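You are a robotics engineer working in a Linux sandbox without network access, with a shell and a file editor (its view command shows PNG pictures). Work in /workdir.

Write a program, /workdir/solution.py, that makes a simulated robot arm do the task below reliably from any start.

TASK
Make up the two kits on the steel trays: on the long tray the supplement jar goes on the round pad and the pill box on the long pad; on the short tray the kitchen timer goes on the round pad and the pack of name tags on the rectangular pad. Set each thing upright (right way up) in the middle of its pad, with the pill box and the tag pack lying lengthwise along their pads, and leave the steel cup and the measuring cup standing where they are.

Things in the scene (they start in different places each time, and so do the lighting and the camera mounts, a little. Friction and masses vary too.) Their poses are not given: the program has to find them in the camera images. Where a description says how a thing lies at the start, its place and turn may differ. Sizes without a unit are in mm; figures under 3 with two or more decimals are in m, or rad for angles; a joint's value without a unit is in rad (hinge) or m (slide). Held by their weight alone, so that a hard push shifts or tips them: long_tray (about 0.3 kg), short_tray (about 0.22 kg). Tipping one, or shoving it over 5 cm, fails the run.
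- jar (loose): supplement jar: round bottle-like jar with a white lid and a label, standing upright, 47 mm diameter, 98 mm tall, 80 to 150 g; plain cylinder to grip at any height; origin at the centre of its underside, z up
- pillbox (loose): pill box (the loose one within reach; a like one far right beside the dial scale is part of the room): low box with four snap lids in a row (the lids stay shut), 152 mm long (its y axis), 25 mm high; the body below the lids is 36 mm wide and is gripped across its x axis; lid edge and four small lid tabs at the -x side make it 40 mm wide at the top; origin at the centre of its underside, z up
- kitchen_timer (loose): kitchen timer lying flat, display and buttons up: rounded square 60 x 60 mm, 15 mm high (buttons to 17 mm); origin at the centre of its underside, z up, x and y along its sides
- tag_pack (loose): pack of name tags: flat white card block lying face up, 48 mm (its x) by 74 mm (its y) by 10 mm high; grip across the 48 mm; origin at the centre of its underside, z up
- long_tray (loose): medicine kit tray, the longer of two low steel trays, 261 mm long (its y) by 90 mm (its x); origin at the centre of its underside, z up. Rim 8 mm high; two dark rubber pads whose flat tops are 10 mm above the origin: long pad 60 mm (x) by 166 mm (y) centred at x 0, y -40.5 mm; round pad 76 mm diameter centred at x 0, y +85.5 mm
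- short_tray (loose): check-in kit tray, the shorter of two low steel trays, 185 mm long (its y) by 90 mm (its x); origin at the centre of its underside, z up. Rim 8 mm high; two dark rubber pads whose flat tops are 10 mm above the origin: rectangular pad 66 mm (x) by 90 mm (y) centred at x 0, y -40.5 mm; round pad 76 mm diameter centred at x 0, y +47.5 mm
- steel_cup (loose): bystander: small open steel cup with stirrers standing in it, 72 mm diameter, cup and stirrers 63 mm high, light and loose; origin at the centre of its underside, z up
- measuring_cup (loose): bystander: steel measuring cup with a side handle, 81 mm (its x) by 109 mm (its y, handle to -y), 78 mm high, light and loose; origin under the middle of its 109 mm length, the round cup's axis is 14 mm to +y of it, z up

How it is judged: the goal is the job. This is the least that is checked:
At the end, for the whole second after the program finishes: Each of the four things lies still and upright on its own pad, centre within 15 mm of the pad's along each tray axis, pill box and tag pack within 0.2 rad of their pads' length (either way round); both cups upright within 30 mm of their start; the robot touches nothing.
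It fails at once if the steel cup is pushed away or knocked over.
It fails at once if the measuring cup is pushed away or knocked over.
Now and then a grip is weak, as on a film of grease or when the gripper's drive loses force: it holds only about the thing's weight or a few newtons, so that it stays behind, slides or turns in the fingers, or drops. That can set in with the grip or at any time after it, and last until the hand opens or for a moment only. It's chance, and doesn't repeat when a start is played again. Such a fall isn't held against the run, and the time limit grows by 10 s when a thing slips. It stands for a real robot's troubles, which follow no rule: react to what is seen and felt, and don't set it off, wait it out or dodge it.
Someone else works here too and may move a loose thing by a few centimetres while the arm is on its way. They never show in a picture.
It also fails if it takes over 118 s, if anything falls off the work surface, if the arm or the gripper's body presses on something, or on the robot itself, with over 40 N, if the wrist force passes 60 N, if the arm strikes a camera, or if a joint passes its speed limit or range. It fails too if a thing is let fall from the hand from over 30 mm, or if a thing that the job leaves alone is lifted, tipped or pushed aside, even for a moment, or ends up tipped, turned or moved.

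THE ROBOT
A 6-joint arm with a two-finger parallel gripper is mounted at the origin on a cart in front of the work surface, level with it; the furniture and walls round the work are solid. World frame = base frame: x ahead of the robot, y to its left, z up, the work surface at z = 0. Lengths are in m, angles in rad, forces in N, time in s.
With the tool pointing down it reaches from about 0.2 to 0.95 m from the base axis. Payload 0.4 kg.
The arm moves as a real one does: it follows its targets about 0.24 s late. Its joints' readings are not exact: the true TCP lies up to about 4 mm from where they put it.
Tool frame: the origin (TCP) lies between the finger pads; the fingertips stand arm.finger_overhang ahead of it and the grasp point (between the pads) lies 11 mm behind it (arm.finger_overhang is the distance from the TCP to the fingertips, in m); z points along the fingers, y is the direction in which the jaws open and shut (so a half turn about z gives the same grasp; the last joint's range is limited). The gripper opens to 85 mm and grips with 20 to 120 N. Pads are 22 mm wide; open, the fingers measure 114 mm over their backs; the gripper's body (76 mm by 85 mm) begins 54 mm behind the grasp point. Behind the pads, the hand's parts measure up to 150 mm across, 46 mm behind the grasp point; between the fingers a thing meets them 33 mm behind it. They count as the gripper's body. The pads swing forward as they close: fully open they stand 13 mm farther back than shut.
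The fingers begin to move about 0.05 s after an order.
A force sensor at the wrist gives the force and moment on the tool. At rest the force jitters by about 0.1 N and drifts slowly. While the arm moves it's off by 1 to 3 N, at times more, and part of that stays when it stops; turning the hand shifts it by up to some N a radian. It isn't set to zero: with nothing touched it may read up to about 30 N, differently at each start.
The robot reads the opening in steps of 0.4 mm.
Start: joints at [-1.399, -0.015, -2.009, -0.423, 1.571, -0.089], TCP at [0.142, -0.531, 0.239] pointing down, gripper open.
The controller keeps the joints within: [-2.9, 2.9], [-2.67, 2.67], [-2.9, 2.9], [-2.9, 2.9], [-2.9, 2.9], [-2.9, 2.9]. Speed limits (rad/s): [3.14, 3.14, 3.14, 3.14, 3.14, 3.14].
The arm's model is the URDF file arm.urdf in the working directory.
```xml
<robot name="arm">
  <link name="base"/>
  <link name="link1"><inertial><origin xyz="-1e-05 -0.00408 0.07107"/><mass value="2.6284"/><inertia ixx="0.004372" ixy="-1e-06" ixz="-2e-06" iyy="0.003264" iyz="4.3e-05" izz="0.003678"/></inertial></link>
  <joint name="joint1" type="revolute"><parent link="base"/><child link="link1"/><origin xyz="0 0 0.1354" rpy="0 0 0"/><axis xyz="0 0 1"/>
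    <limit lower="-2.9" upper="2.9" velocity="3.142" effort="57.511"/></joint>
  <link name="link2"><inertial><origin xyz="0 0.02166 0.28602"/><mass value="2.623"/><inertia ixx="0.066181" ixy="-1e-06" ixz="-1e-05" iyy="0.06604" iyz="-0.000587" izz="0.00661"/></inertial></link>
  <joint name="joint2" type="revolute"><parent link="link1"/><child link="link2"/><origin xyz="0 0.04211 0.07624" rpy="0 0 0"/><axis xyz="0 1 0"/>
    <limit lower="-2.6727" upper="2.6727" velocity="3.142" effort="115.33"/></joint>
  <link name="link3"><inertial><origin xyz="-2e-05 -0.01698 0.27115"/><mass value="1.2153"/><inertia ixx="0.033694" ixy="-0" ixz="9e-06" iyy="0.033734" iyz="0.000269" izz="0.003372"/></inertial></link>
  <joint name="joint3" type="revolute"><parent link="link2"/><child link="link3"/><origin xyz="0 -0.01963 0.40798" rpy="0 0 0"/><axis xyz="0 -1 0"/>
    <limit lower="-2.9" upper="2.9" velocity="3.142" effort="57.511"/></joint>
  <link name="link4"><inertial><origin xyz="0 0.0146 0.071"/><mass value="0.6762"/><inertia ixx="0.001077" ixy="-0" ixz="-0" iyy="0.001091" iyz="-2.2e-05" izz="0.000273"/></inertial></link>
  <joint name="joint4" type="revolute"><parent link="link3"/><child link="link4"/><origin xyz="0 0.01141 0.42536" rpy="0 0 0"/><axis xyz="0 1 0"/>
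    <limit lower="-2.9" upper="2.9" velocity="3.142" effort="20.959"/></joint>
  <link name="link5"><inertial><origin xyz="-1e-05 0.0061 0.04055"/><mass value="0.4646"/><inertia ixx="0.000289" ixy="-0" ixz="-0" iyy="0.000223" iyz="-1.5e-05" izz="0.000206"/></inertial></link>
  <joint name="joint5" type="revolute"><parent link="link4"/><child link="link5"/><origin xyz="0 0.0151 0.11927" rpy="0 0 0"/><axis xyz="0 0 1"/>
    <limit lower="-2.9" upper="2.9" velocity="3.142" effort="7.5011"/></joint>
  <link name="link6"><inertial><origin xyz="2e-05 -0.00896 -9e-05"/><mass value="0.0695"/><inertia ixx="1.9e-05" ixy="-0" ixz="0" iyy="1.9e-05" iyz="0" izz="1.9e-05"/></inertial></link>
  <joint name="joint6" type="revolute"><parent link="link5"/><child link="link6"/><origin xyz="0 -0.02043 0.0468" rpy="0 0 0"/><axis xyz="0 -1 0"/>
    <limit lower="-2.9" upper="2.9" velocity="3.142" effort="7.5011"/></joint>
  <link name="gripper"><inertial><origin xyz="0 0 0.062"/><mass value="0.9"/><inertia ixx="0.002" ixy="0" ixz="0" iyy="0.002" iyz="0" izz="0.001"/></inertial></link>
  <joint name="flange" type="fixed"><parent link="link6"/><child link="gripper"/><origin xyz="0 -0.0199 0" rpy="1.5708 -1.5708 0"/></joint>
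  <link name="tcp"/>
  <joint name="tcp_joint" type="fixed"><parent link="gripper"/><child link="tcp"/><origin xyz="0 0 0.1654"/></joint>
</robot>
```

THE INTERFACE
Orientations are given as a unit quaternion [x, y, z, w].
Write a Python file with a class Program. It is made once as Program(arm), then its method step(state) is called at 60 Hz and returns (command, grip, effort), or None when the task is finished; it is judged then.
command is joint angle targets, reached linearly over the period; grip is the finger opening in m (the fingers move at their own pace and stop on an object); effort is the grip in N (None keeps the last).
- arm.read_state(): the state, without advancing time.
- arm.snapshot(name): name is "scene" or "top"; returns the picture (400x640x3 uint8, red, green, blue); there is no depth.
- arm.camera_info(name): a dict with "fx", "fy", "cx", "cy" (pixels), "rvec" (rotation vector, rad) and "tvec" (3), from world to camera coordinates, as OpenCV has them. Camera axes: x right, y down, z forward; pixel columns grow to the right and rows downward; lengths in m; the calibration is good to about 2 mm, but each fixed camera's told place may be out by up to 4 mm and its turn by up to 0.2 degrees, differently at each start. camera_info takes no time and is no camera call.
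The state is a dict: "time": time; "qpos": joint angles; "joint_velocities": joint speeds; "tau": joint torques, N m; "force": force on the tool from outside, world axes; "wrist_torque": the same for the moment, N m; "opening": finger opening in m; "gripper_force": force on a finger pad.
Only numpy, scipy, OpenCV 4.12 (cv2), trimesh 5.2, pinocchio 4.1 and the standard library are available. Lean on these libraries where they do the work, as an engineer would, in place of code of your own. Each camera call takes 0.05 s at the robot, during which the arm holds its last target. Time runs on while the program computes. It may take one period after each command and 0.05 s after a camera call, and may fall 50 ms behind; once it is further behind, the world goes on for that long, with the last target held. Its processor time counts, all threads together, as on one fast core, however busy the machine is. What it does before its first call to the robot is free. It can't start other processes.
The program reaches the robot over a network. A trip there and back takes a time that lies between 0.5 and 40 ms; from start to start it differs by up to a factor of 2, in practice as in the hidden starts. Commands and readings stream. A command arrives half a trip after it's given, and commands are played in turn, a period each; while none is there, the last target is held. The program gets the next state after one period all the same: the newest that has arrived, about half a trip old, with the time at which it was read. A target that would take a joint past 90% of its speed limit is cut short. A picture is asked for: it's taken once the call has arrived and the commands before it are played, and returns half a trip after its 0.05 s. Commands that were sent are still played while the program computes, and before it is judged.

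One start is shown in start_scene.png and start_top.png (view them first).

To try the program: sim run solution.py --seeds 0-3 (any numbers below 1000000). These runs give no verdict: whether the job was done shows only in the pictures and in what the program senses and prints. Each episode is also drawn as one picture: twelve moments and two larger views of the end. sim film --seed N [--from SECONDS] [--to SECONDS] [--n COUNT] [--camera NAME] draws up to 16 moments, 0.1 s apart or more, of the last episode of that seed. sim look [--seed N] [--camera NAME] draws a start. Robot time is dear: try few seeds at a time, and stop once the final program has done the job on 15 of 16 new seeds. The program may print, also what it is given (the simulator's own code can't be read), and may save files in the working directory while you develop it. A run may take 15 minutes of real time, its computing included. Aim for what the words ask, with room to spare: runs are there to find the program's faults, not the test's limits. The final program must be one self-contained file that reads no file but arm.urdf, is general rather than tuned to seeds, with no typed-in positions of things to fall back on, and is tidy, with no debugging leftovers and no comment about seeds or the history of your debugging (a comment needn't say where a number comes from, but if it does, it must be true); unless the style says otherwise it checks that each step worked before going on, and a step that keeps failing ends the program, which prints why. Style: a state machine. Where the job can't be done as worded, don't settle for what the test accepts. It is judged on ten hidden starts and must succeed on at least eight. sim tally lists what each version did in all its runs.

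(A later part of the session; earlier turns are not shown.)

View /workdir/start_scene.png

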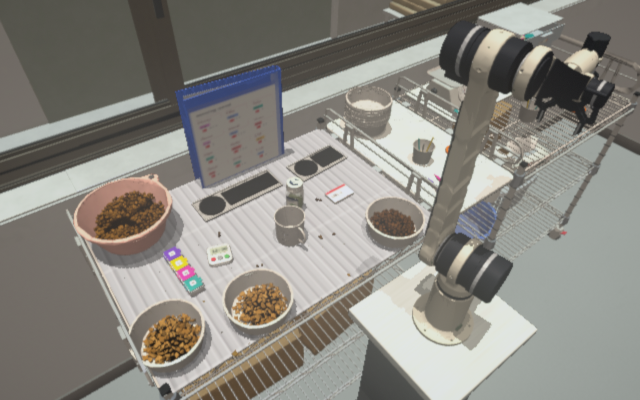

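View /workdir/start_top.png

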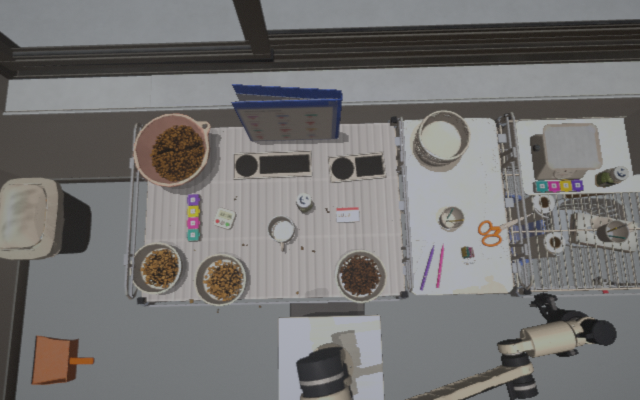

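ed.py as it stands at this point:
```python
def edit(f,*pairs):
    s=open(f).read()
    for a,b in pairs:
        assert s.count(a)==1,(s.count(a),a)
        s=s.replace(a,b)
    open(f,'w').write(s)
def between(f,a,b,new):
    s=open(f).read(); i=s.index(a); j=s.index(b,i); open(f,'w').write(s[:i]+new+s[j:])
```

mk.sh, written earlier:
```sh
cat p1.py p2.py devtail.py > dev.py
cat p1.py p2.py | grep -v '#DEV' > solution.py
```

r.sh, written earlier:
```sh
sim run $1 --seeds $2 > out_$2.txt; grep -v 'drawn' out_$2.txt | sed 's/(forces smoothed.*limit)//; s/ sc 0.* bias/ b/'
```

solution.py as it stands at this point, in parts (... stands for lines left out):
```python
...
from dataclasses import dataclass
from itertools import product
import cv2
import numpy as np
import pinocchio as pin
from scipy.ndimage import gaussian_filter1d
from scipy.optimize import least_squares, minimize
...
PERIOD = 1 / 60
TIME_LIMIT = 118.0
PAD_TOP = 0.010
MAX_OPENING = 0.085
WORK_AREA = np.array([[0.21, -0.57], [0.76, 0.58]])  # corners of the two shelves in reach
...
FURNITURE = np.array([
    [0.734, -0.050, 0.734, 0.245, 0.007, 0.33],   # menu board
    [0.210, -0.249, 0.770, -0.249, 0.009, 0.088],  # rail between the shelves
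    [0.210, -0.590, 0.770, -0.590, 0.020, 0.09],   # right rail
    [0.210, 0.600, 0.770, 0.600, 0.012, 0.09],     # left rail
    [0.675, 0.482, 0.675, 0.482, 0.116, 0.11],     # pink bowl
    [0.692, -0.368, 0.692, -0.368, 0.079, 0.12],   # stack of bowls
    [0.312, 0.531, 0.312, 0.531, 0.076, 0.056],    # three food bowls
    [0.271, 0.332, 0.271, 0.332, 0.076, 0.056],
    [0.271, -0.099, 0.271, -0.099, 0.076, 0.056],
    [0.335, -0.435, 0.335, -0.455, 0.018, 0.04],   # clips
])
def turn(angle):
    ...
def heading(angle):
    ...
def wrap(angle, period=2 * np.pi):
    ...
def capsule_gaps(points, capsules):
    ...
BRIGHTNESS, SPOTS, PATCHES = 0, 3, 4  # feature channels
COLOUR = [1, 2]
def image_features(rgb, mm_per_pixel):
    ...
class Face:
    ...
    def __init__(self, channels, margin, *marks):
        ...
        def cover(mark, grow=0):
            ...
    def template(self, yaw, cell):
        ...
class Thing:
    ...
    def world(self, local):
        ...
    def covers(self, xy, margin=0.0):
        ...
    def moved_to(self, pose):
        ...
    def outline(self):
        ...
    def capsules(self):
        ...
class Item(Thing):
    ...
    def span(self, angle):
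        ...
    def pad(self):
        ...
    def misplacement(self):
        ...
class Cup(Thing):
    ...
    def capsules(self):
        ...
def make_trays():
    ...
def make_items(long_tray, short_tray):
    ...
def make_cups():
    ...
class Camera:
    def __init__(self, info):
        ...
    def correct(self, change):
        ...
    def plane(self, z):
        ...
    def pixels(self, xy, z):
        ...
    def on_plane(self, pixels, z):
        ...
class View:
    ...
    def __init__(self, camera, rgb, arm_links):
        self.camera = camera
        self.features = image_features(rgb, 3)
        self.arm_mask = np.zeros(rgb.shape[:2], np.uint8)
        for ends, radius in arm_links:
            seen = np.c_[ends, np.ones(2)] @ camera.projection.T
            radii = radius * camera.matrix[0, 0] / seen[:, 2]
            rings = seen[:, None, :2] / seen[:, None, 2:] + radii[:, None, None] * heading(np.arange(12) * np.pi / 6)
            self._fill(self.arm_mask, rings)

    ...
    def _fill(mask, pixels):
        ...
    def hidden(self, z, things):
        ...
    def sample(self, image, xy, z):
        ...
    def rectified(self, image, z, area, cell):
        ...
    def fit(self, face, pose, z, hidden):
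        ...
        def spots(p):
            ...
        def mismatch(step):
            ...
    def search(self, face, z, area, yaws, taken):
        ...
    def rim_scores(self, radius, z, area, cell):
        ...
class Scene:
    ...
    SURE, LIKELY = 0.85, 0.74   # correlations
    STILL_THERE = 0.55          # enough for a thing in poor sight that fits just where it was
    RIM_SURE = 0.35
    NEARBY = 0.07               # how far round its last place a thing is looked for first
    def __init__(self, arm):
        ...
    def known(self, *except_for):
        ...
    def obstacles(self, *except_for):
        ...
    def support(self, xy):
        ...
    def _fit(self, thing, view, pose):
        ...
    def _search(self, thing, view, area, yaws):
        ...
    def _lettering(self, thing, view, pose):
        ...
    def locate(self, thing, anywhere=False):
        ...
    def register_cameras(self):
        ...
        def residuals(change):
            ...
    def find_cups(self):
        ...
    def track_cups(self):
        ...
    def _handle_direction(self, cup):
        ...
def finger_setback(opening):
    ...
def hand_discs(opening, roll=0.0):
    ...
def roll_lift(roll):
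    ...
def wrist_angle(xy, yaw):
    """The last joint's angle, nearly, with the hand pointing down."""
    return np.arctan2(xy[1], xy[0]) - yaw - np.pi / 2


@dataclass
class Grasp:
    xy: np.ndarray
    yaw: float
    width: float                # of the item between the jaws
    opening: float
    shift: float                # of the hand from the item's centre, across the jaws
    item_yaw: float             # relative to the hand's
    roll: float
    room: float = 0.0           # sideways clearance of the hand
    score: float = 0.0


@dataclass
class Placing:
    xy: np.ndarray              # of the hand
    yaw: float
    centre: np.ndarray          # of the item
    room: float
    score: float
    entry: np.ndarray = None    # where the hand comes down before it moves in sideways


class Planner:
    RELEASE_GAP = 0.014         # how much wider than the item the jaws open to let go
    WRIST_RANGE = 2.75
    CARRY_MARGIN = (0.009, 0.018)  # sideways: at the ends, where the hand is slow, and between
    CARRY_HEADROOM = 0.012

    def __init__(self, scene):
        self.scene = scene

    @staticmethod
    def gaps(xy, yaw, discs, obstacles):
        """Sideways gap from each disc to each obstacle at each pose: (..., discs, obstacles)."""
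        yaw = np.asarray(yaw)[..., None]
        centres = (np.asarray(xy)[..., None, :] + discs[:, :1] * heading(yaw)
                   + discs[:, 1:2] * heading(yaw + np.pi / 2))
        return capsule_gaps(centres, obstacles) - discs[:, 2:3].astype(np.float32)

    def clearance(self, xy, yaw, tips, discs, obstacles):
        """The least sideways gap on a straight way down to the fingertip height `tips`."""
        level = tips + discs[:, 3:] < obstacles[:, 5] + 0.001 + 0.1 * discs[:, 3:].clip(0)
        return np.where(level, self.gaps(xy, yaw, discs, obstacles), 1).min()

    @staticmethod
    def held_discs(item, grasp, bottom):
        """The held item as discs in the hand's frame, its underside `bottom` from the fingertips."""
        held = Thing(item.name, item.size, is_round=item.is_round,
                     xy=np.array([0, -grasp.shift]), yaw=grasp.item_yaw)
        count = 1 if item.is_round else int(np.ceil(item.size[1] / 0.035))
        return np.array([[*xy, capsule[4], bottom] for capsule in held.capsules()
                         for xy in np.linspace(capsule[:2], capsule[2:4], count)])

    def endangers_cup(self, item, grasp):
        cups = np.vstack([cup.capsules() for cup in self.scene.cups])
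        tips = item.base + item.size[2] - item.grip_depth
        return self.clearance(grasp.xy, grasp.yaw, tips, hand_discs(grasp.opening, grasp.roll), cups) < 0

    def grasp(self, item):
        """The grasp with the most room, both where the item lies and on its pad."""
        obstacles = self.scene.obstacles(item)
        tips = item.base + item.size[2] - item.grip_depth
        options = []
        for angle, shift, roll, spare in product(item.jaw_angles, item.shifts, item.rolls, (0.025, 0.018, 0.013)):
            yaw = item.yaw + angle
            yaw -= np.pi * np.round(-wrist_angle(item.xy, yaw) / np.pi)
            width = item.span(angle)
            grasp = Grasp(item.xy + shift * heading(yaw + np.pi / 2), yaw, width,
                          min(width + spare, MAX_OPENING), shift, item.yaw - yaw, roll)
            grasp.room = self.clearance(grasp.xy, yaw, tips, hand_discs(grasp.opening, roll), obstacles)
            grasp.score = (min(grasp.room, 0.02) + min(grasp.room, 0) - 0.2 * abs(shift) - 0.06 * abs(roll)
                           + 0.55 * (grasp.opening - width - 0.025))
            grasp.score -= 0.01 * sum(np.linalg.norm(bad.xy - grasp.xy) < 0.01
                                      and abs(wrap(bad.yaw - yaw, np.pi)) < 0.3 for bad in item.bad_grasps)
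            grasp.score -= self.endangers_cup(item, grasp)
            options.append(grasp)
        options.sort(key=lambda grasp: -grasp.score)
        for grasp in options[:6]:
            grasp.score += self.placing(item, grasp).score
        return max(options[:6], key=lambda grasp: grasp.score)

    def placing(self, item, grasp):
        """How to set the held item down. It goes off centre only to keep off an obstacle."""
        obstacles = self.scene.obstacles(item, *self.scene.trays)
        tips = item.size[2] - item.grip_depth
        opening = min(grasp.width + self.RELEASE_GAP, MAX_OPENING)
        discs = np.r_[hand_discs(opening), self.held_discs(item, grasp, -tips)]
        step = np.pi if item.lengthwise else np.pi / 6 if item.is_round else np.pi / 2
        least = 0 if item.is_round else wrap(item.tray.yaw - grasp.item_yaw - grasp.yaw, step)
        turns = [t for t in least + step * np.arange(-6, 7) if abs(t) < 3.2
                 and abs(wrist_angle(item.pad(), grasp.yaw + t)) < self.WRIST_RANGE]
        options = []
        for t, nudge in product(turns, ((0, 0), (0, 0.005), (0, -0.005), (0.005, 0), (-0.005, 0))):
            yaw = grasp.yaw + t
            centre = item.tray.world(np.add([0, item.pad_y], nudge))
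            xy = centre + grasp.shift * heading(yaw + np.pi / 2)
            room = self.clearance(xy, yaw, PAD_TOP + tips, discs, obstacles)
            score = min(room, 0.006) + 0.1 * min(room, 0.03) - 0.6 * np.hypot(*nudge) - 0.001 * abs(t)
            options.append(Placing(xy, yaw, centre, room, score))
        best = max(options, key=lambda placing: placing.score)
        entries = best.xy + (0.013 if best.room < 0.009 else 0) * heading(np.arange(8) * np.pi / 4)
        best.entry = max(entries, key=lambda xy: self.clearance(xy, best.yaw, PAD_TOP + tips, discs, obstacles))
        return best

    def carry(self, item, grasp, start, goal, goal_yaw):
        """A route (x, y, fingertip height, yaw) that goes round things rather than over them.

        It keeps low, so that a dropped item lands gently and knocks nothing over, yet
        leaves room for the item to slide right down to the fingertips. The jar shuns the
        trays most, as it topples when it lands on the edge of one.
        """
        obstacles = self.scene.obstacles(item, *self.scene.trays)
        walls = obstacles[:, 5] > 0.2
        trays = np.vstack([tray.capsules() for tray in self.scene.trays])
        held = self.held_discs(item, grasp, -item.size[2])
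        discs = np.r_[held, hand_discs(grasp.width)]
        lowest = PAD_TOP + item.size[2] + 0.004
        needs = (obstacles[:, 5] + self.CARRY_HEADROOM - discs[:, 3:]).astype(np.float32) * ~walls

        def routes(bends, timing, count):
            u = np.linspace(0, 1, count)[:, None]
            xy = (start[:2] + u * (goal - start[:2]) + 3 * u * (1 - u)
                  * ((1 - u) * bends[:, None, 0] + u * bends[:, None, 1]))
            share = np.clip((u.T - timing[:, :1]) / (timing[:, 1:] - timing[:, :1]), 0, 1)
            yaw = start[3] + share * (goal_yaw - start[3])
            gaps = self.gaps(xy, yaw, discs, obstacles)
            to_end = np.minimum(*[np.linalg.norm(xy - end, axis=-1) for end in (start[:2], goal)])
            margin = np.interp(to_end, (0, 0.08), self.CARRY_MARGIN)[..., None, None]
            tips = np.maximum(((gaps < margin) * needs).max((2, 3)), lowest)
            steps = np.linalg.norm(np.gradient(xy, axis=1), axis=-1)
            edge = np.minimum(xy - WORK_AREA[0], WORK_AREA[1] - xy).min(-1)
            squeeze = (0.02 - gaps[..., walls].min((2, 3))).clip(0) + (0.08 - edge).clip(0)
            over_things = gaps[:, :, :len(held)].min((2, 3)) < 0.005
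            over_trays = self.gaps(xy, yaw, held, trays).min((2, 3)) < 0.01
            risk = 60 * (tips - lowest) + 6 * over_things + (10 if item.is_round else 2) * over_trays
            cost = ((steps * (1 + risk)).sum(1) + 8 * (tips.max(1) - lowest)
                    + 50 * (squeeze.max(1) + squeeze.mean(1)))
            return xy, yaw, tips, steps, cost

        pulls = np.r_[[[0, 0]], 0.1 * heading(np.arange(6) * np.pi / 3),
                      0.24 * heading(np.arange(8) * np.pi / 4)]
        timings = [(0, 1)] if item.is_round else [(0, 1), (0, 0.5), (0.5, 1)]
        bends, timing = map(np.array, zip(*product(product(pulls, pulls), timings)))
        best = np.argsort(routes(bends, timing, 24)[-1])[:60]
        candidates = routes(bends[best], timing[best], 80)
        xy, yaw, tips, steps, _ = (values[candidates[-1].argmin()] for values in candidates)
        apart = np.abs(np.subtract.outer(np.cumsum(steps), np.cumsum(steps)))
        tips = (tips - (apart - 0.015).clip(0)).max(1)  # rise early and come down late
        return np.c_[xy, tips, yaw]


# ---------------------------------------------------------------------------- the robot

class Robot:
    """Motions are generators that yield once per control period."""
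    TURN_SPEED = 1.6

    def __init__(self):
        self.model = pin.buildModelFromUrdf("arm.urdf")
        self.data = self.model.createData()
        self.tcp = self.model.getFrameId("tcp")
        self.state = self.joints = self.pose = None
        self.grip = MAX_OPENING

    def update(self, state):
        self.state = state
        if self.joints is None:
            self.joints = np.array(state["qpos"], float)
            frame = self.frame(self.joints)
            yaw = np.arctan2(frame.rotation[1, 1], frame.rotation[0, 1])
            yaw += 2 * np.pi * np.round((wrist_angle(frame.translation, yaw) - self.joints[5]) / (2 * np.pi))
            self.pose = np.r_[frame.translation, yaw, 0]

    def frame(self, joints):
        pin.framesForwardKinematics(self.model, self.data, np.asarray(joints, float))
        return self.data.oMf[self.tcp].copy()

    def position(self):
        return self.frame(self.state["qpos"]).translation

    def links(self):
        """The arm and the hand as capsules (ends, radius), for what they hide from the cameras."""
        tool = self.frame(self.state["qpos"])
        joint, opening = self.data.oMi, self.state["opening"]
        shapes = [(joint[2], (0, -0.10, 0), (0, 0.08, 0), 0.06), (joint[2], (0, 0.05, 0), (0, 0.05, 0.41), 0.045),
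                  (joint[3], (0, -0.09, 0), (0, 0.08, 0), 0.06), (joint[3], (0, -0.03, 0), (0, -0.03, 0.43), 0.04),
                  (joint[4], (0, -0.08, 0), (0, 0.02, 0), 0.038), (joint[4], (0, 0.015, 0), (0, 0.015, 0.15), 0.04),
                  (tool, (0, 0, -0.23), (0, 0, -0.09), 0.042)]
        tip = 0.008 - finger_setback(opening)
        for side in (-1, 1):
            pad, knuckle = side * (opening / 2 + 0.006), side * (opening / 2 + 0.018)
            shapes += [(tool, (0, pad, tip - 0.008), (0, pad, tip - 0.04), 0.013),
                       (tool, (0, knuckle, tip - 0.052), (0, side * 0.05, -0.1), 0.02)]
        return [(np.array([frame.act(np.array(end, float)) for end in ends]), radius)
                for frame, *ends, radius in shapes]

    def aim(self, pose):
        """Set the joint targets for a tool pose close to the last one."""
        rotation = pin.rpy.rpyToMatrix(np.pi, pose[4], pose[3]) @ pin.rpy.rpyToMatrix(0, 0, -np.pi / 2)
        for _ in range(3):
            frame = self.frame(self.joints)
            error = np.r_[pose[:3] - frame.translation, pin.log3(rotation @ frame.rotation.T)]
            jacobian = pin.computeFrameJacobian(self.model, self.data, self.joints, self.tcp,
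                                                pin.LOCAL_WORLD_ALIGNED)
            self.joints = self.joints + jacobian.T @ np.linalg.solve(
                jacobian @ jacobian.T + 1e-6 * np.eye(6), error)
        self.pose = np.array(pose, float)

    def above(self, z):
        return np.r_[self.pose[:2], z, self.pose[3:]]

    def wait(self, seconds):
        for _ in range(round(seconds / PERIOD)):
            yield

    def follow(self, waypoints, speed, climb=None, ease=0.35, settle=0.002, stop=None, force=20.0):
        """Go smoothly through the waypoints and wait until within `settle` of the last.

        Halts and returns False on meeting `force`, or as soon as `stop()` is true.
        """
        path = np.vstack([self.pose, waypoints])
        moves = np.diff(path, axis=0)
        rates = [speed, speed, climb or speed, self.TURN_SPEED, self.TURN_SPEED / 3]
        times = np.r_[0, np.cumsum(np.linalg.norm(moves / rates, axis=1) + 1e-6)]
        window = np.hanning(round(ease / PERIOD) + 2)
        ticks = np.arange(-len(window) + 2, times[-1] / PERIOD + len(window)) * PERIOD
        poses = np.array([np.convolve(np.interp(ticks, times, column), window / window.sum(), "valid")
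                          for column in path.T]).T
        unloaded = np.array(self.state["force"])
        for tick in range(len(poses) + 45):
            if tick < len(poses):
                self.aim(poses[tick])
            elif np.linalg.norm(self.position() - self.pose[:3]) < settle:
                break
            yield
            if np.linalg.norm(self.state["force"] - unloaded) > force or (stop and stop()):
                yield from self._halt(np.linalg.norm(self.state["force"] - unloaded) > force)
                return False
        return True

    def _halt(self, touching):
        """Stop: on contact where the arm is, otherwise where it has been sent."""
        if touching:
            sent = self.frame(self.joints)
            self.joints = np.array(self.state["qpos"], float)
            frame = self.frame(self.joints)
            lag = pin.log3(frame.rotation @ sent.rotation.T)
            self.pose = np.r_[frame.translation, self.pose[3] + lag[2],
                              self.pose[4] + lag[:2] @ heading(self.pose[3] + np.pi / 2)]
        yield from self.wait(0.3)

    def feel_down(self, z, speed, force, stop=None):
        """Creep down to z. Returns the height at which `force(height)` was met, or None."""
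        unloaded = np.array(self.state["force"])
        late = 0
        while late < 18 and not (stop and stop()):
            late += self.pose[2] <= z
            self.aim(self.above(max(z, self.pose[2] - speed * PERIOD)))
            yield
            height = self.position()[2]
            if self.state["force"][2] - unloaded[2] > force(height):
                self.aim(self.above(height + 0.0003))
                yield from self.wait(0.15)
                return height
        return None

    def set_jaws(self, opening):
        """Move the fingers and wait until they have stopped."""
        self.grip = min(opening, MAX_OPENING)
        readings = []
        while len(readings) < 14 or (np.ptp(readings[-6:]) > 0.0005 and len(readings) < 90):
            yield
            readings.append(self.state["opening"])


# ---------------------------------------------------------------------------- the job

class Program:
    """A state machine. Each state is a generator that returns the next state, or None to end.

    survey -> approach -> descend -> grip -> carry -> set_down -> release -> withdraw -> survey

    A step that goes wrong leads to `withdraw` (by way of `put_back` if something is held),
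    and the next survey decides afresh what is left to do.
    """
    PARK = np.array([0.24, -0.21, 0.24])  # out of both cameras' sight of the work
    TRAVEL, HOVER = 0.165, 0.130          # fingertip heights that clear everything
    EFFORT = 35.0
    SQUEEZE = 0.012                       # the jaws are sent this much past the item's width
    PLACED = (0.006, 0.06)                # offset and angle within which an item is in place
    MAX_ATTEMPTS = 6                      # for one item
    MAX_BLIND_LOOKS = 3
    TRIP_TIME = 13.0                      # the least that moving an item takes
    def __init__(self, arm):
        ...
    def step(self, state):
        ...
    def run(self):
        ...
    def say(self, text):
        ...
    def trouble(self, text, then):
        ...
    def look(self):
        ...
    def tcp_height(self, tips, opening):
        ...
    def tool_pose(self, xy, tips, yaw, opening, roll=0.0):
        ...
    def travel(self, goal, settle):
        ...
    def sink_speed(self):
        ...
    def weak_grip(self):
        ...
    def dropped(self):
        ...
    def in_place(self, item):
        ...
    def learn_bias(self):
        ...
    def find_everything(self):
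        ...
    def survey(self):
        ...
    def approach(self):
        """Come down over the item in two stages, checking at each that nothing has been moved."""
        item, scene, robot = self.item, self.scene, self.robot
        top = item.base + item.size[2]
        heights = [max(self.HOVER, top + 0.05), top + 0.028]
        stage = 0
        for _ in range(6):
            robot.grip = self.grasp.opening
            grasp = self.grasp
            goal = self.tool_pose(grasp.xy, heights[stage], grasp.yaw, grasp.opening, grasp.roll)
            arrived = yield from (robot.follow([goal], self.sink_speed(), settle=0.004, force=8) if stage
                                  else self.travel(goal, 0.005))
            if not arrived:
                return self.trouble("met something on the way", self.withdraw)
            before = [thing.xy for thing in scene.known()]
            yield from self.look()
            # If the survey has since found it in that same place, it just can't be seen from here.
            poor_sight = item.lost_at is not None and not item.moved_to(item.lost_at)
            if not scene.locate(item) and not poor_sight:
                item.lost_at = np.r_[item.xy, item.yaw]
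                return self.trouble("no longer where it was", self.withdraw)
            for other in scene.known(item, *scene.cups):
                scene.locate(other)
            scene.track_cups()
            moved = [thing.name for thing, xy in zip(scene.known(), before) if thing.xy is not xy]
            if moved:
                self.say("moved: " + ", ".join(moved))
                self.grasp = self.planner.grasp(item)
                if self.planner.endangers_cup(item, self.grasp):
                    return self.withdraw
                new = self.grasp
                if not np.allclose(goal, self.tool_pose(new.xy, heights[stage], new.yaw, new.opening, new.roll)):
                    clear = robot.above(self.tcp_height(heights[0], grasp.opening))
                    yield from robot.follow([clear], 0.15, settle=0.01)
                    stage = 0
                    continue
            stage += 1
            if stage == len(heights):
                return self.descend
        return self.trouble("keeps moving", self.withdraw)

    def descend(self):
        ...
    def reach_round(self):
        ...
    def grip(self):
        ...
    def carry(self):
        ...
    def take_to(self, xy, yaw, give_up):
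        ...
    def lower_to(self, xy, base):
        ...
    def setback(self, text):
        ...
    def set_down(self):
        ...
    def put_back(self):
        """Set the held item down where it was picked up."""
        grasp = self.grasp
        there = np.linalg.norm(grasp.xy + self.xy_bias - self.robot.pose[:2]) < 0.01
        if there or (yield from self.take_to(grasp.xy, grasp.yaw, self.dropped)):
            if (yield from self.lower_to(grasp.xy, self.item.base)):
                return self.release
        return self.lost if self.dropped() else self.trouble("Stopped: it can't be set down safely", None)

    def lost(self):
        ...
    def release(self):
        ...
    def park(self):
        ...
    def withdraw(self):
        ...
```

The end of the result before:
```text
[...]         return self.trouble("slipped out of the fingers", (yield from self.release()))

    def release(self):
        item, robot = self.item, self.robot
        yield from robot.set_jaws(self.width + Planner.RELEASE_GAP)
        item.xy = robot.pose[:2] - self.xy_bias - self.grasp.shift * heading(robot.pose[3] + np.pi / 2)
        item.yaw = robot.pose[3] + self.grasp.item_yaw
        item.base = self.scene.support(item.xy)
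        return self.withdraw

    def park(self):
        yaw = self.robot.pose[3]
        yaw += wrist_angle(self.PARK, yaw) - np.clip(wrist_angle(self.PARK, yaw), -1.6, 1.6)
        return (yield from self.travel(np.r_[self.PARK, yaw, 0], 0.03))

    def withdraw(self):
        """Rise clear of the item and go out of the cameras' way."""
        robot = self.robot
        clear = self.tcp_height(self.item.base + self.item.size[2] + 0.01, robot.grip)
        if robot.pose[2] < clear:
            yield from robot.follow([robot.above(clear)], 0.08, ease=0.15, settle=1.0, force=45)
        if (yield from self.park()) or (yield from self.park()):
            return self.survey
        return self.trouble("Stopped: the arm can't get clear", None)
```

```bash
cd /workdir; python - <<'E'
from ed import *
edit('p1.py',("""            rings = seen[:, None, :2] / seen[:, None, 2:] + radii[:, None, None] * heading(np.arange(12) * np.pi / 6)
            self._fill(self.arm_mask, rings)""","""            centres = seen[:, None, :2] / seen[:, None, 2:]
            self._fill(self.arm_mask, centres + radii[:, None, None] * heading(np.arange(12) * np.pi / 6))"""))
between('p2.py','        shapes = [(joint[2]','                  (tool, (0, 0, -0.23)','''        shapes = [(joint[2], (0, -0.10, 0), (0, 0.08, 0), 0.06),
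                  (joint[2], (0, 0.05, 0), (0, 0.05, 0.41), 0.045),
                  (joint[3], (0, -0.09, 0), (0, 0.08, 0), 0.06),
                  (joint[3], (0, -0.03, 0), (0, -0.03, 0.43), 0.04),
                  (joint[4], (0, -0.08, 0), (0, 0.02, 0), 0.038),
                  (joint[4], (0, 0.015, 0), (0, 0.015, 0.15), 0.04),
''')
edit('p2.py',("""            robot.grip = self.grasp.opening
            grasp = self.grasp
""","""            grasp = self.grasp
            robot.grip = grasp.opening
"""),
("""                self.grasp = self.planner.grasp(item)
                if self.planner.endangers_cup(item, self.grasp):
                    return self.withdraw
                new = self.grasp
""","""                new = self.grasp = self.planner.grasp(item)
                if self.planner.endangers_cup(item, new):
                    return self.trouble("now too close to a cup", self.withdraw)
"""),
("# the least that moving an item takes","# about what moving an item takes"))
E
sh mk.sh; grep -n -i 'seed\|DEV' solution.py; sh r.sh solution.py 2000-2003; sh r.sh solution.py 2004-2007
```

```text
seed 2000: ran (63.87 s, 1.82 s of it while the program computed)
  peaks : {'wrist_N': 17.48, 'joint_speed': 0.61}; upsets: ['pillbox was moved 18 mm at 3.7 s']
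  printed:
       4.2 s  moved: pill box
      62.6 s  Done. tag pack 3 mm off centre; timer 2 mm off centre; pill box 7 mm off centre; jar 2 mm off centre
seed 2001: ran (70.5 s, 1.99 s of it while the program computed)
  peaks : {'wrist_N': 15.05, 'joint_speed': 0.6}
  printed:
       9.0 s  tag pack: the grip is weak
      69.2 s  Done. tag pack 4 mm off centre; timer 3 mm off centre; pill box 1 mm off centre; jar 1 mm off centre
seed 2002: ran (61.68 s, 1.86 s of it while the program computed)
  peaks : {'wrist_N': 13.2, 'joint_speed': 0.65}
  printed:
      60.4 s  Done. tag pack 6 mm off centre; timer 2 mm off centre; pill box 2 mm off centre; jar 1 mm off centre
seed 2003: ran (62.2 s, 1.9 s of it while the program computed)
  peaks : {'wrist_N': 11.8, 'joint_speed': 0.44}
  printed:
      60.9 s  Done. tag pack 2 mm off centre; timer 2 mm off centre; pill box 5 mm off centre; jar 1 mm off centre
4 run
seed 2004: ran (64.69 s, 1.97 s of it while the program computed)
  peaks : {'wrist_N': 12.25, 'joint_speed': 0.7}; upsets: ['pillbox was moved 35 mm at 45.7 s']
  printed:
      46.5 s  moved: pill box
      63.4 s  Done. tag pack 2 mm off centre; timer 1 mm off centre; pill box 8 mm off centre; jar 4 mm off centre
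seed 2005: ran (62.01 s, 2.03 s of it while the program computed)
  peaks : {'wrist_N': 15.68, 'joint_speed': 0.47}; upsets: ['pillbox was moved 27 mm at 31.7 s']
  printed:
      32.3 s  moved: pill box
      60.7 s  Done. tag pack 1 mm off centre; timer 1 mm off centre; pill box 1 mm off centre; jar 1 mm off centre
seed 2006: ran (59.15 s, 1.95 s of it while the program computed)
  peaks : {'wrist_N': 16.53, 'joint_speed': 0.59}; upsets: ['pillbox was moved 24 mm at 17.5 s']
  printed:
      18.0 s  moved: pill box
      57.9 s  Done. tag pack 5 mm off centre; timer 1 mm off centre; pill box 0 mm off centre; jar 0 mm off centre
seed 2007: ran (71.87 s, 2.08 s of it while the program computed)
  peaks : {'wrist_N': 17.19, 'joint_speed': 0.56}; upsets: ['pillbox was moved 34 mm at 43.3 s']
  printed:
      24.1 s  timer: the grip is weak
      44.1 s  moved: pill box
      70.6 s  Done. tag pack 2 mm off centre; timer 3 mm off centre; pill box 4 mm off centre; jar 1 mm off centre
4 run
```

```bash
cd /workdir; sh r.sh solution.py 2008-2011; sh r.sh solution.py 2012-2015; python - <<'E'
import glob,cv2,numpy as np
o=[]
for s in range(2000,2016):
    im=cv2.imread(glob.glob('pics/film_*_%d.png'%s)[0])[675:,:600][95:275,120:470]
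    im=cv2.resize(im,None,fx=1.4,fy=1.4,interpolation=cv2.INTER_CUBIC); cv2.putText(im,str(s),(5,20),0,.7,(0,255,255),2); o.append(im)
cv2.imwrite('z.png',np.vstack([np.hstack(o[i:i+4]) for i in range(0,16,4)]))
E
```

View /workdir/z.png

```text
seed 2008: ran (72.28 s, 1.86 s of it while the program computed)
  peaks : {'wrist_N': 20.48, 'joint_speed': 0.63}
  printed:
      35.6 s  jar: met something on the way
      71.0 s  Done. tag pack 0 mm off centre; timer 4 mm off centre; pill box 1 mm off centre; jar 1 mm off centre
seed 2009: ran (62.69 s, 2.25 s of it while the program computed)
  peaks : {'wrist_N': 17.72, 'joint_speed': 0.69}; upsets: ['pillbox was moved 31 mm at 11.4 s']
  printed:
      61.4 s  Done. tag pack 2 mm off centre; timer 4 mm off centre; pill box 3 mm off centre; jar 2 mm off centre
seed 2010: ran (74.87 s, 1.99 s of it while the program computed)
  peaks : {'wrist_N': 15.49, 'joint_speed': 0.68}
  printed:
      25.0 s  timer: the grip is weak
      73.6 s  Done. tag pack 1 mm off centre; timer 2 mm off centre; pill box 3 mm off centre; jar 2 mm off centre
seed 2011: ran (59.48 s, 1.87 s of it while the program computed)
  peaks : {'wrist_N': 14.57, 'joint_speed': 0.63}; upsets: ['pillbox was moved 30 mm at 5.8 s']
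  printed:
       6.0 s  moved: pill box
      58.2 s  Done. tag pack 5 mm off centre; timer 0 mm off centre; pill box 2 mm off centre; jar 1 mm off centre
4 run
seed 2012: ran (60.7 s, 2.02 s of it while the program computed)
  peaks : {'wrist_N': 15.43, 'joint_speed': 0.67}
  printed:
      59.4 s  Done. tag pack 1 mm off centre; timer 1 mm off centre; pill box 0 mm off centre; jar 1 mm off centre
seed 2013: ran (58.77 s, 1.96 s of it while the program computed)
  peaks : {'wrist_N': 14.46, 'joint_speed': 0.69}; upsets: ['pillbox was moved 24 mm at 18.1 s']
  printed:
      19.3 s  moved: pill box
      57.5 s  Done. tag pack 4 mm off centre; timer 1 mm off centre; pill box 1 mm off centre; jar 0 mm off centre
seed 2014: ran (58.62 s, 2.02 s of it while the program computed)
  peaks : {'wrist_N': 13.1, 'joint_speed': 0.66}; upsets: ['pillbox was moved 28 mm at 3.0 s']
  printed:
       3.7 s  moved: pill box
      57.3 s  Done. tag pack 1 mm off centre; timer 1 mm off centre; pill box 5 mm off centre; jar 2 mm off centre
seed 2015: ran (61.83 s, 2.02 s of it while the program computed)
  peaks : {'wrist_N': 13.62, 'joint_speed': 0.69}; upsets: ['pillbox was moved 31 mm at 5.0 s']
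  printed:
       5.1 s  moved: pill box
      60.5 s  Done. tag pack 1 mm off centre; timer 2 mm off centre; pill box 1 mm off centre; jar 2 mm off centre
4 run
```

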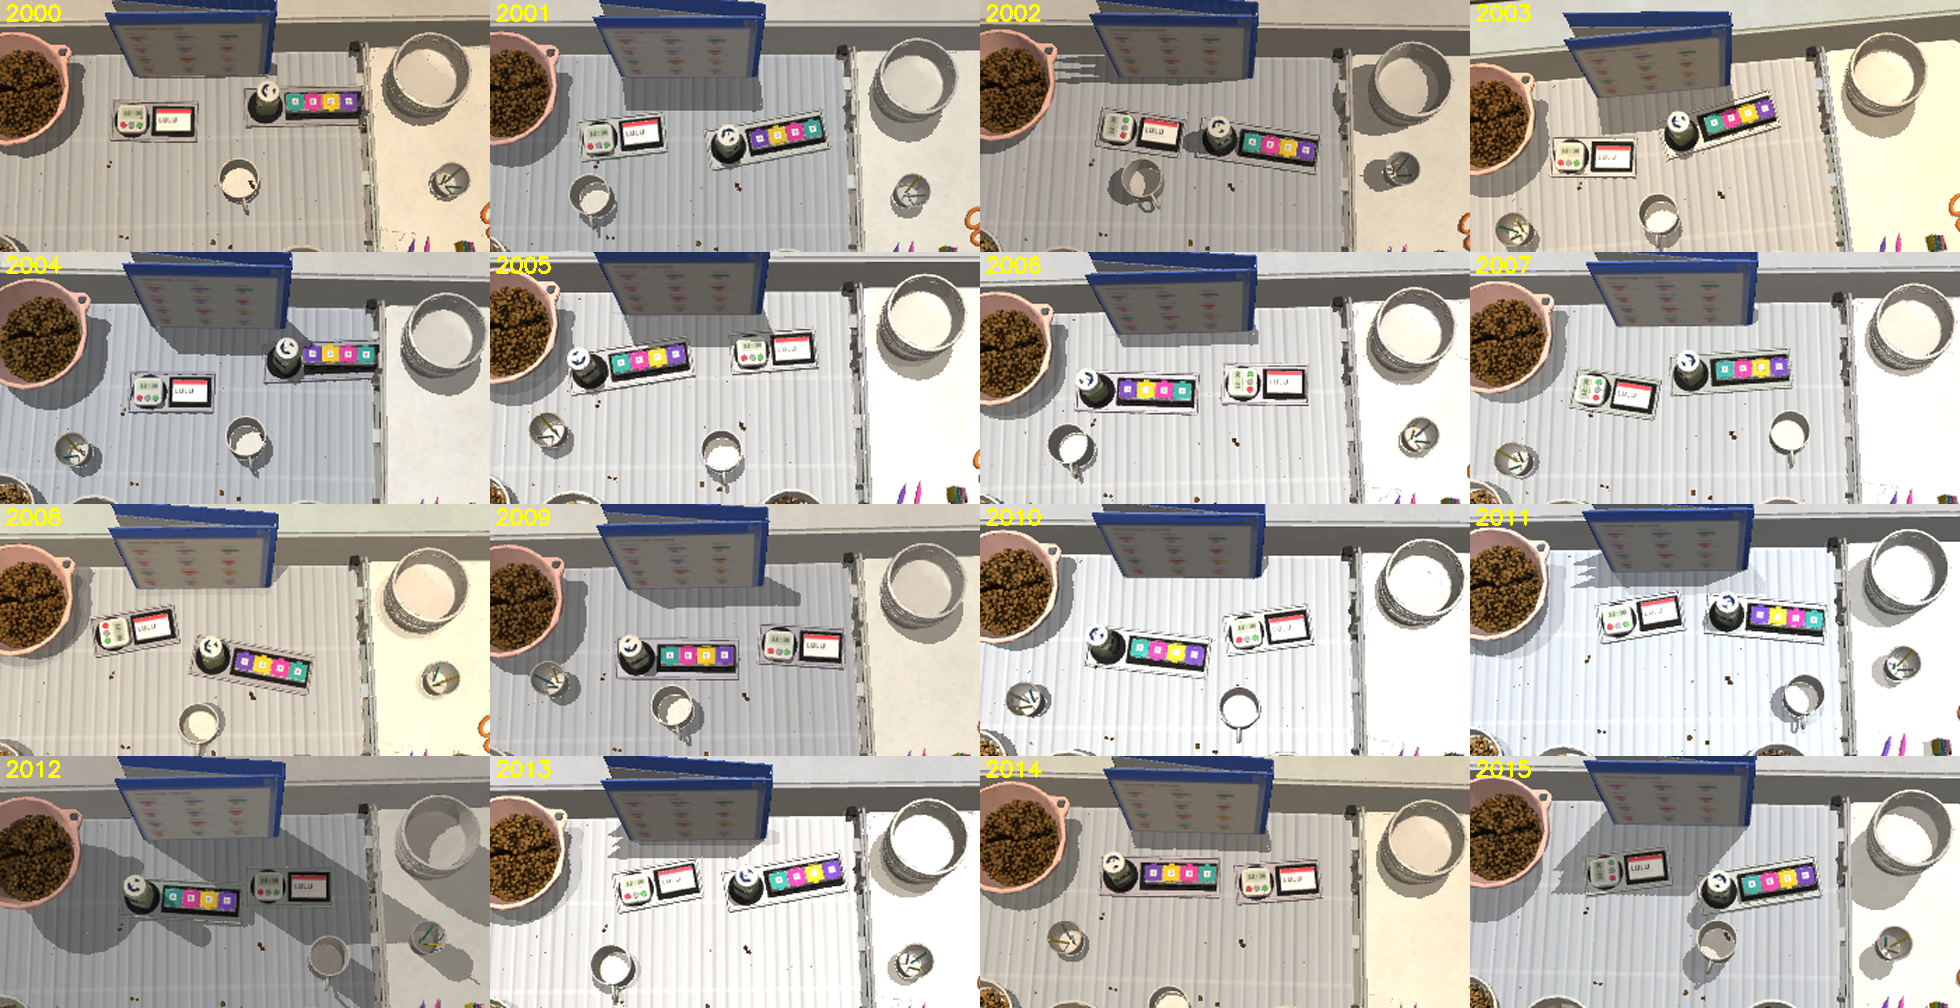

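```bash
cd /workdir; sim film --seed 2008 --from 33.2 --to 37.6 --n 12 --camera scene; sim film --seed 2008 --from 34.4 --to 35.9 --n 6 --camera top; python - <<'E'
import glob,cv2,numpy as np
o=[]
for s in range(2000,2016):
    im=cv2.imread(glob.glob('pics/film_*_%d.png'%s)[0]); a=im[:225,:300]; b=im[450:675,900:]
    m=cv2.resize(np.dstack([cv2.cvtColor(x,cv2.COLOR_BGR2GRAY) for x in(a,a,b)])[60:190,30:230],None,fx=2.4,fy=2.4,interpolation=cv2.INTER_CUBIC); cv2.putText(m,str(s),(5,20),0,.7,(0,255,255),2); o.append(m)
cv2.imwrite('z.png',np.vstack([np.hstack(o[i:i+4]) for i in range(0,16,4)]))
E
ls -t pics | head -2; sim tally
```

View /workdir/z.png

```text
picture: /workdir/pics/part_1_2008.png
picture: /workdir/pics/part_2_2008.png
part_2_2008.png
part_1_2008.png
version 1, cap.py: 2 runs, on seeds 0-1; peak wrist force 0 N, highest fall 0 mm, largest shift of a thing to be left alone 0 mm
version 2, cap.py: 22 runs, on seeds 2-23; peak wrist force 0 N, highest fall 0 mm, largest shift of a thing to be left alone 0 mm
version 3, dyn.py: 1 runs, on seeds 0; peak wrist force 34 N, highest fall 0 mm, largest shift of a thing to be left alone 0 mm
version 4, dev.py: 2 runs, on seeds 0-1; peak wrist force 16 N, highest fall 0 mm, largest shift of a thing to be left alone 0 mm
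version 5, dev.py: 4 runs, on seeds 0-3; peak wrist force 16 N, highest fall 0 mm, largest shift of a thing to be left alone 0 mm
version 6, dev.py: 6 runs, on seeds 3-8; peak wrist force 19 N, highest fall 6 mm, largest shift of a thing to be left alone 0 mm
version 7, inj.py: 2 runs, on seeds 5-6; peak wrist force 4 N, highest fall 16 mm, largest shift of a thing to be left alone 0 mm
version 8, inj.py: 3 runs, on seeds 9-11; peak wrist force 14 N, highest fall 69 mm, largest shift of a thing to be left alone 0 mm
version 9, dev.py: 6 runs, on seeds 18-23; peak wrist force 21 N, highest fall 20 mm, largest shift of a thing to be left alone 0 mm
version 10, dev.py: 7 runs, on seeds 20,100-105; peak wrist force 25 N, highest fall 6 mm, largest shift of a thing to be left alone 0 mm
version 11, dev.py: 2 runs, on seeds 100,105; peak wrist force 18 N, highest fall 0 mm, largest shift of a thing to be left alone 0 mm
version 12, solution.py as it stands: 16 runs, on seeds 2000-2015; peak wrist force 20 N, highest fall 0 mm, largest shift of a thing to be left alone 0 mm
```

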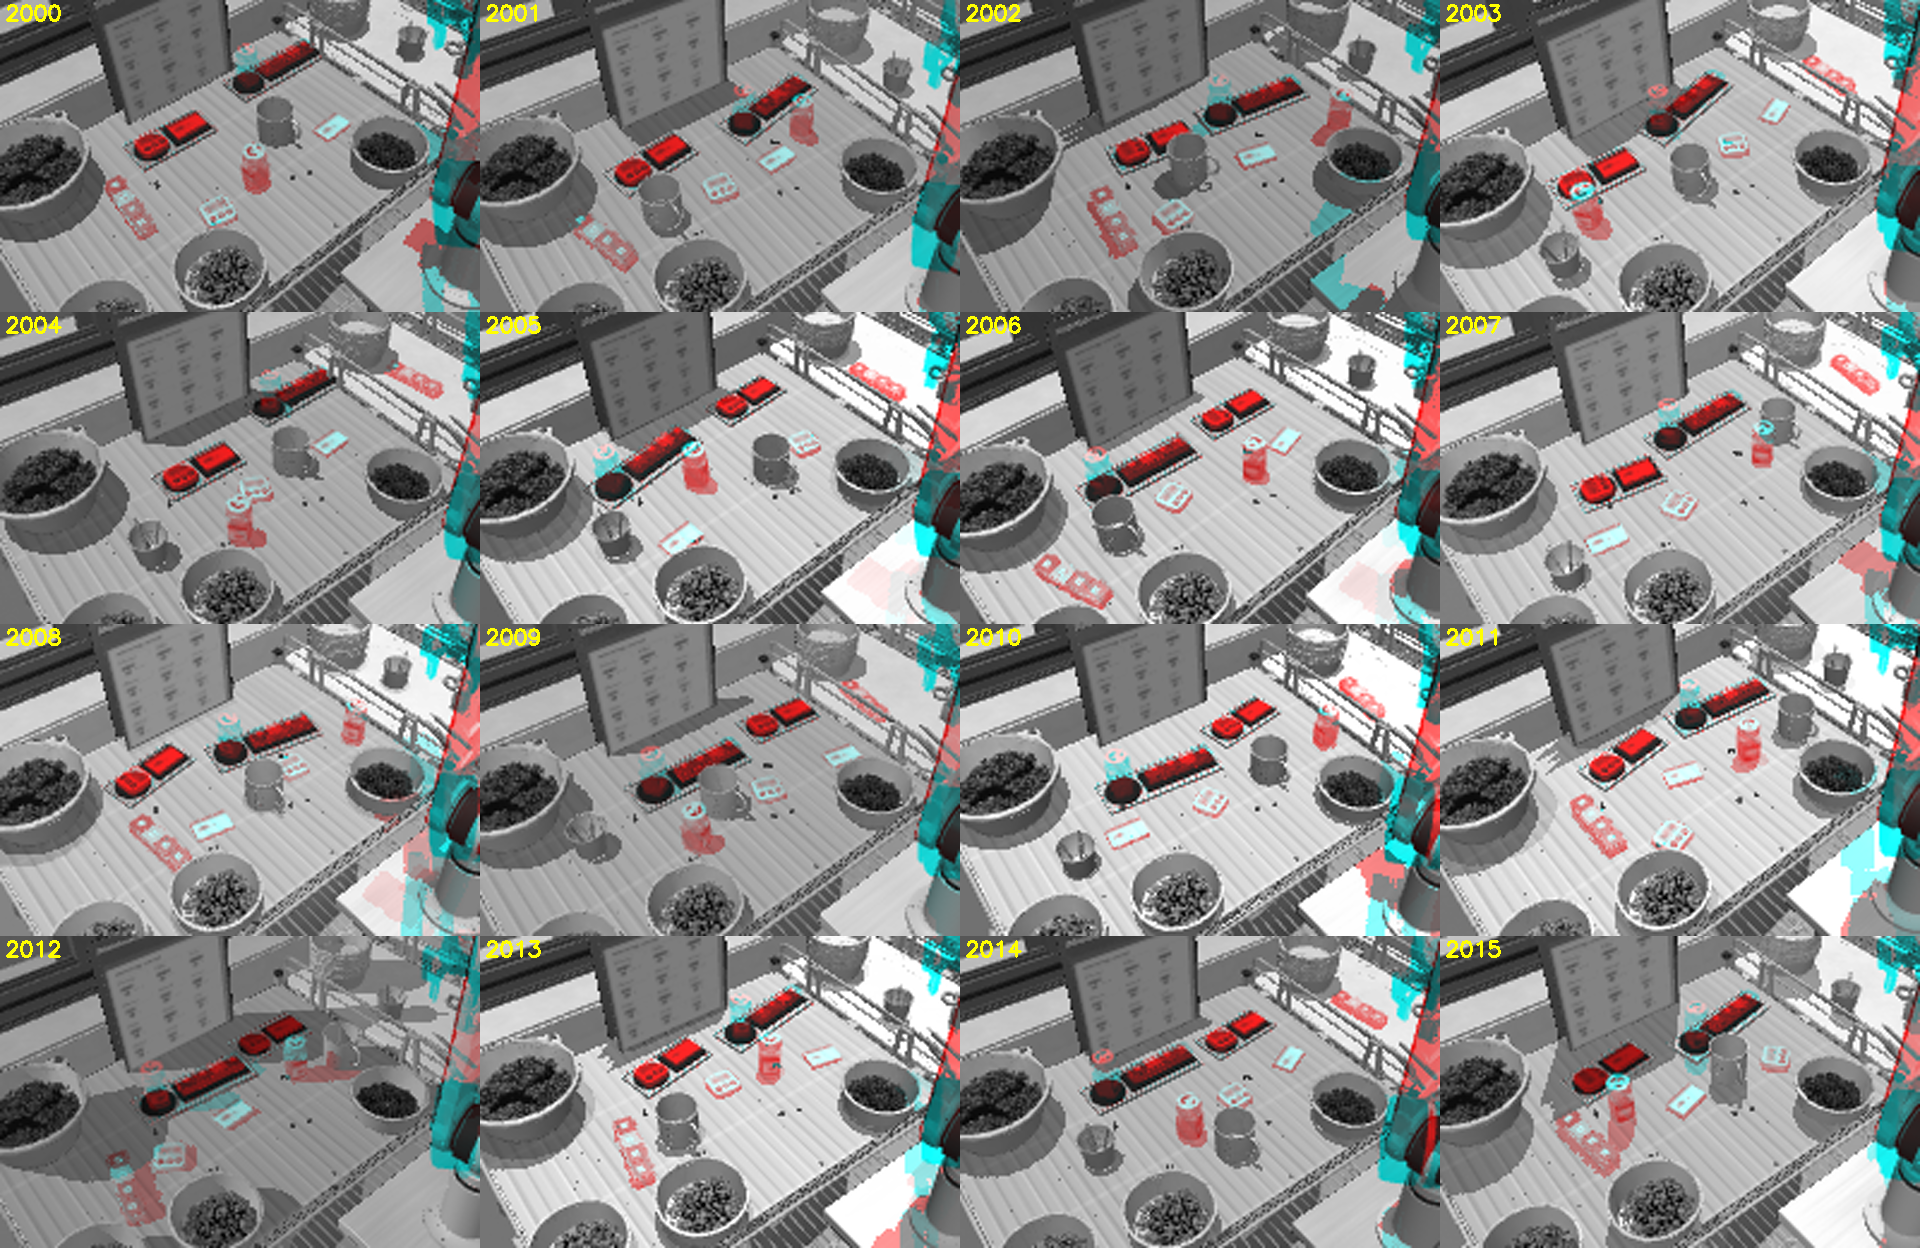

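View /workdir/pics/part_1_2008.png

```bash
cd /workdir; mkdir -p dev_files; mv cap cap.py dyn.* dev.py inj*.py devtail.py p1.py p2.py t?.py v?.py view.py pv.py lg.py ed.py *.pkl logs out_*.txt mk.sh r.sh z*.png all*.png o0.png dev_files/ ; rm -rf __pycache__; ls; sim tally | tail -1
```

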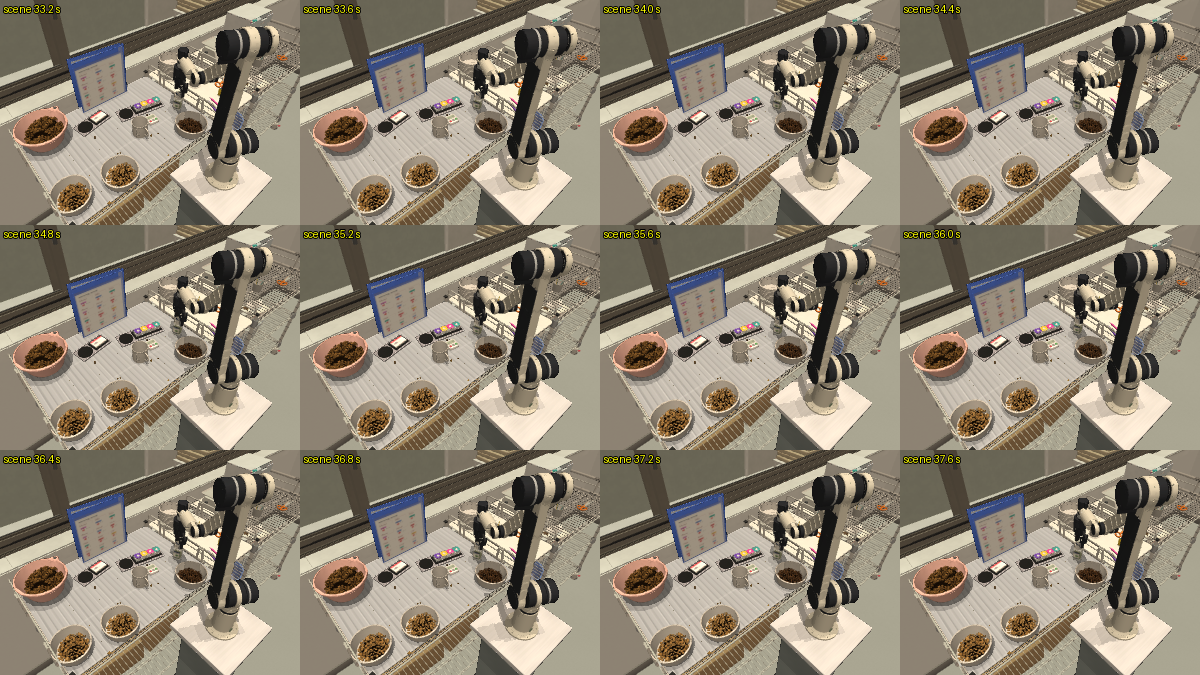

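```text
arm.urdf
dev_files
pics
solution.py
start_scene.png
start_top.png
version 12, solution.py as it stands: 16 runs, on seeds 2000-2015; peak wrist force 20 N, highest fall 0 mm, largest shift of a thing to be left alone 0 mm
mv: cannot stat 'dyn.pkl': No such file or directory
```

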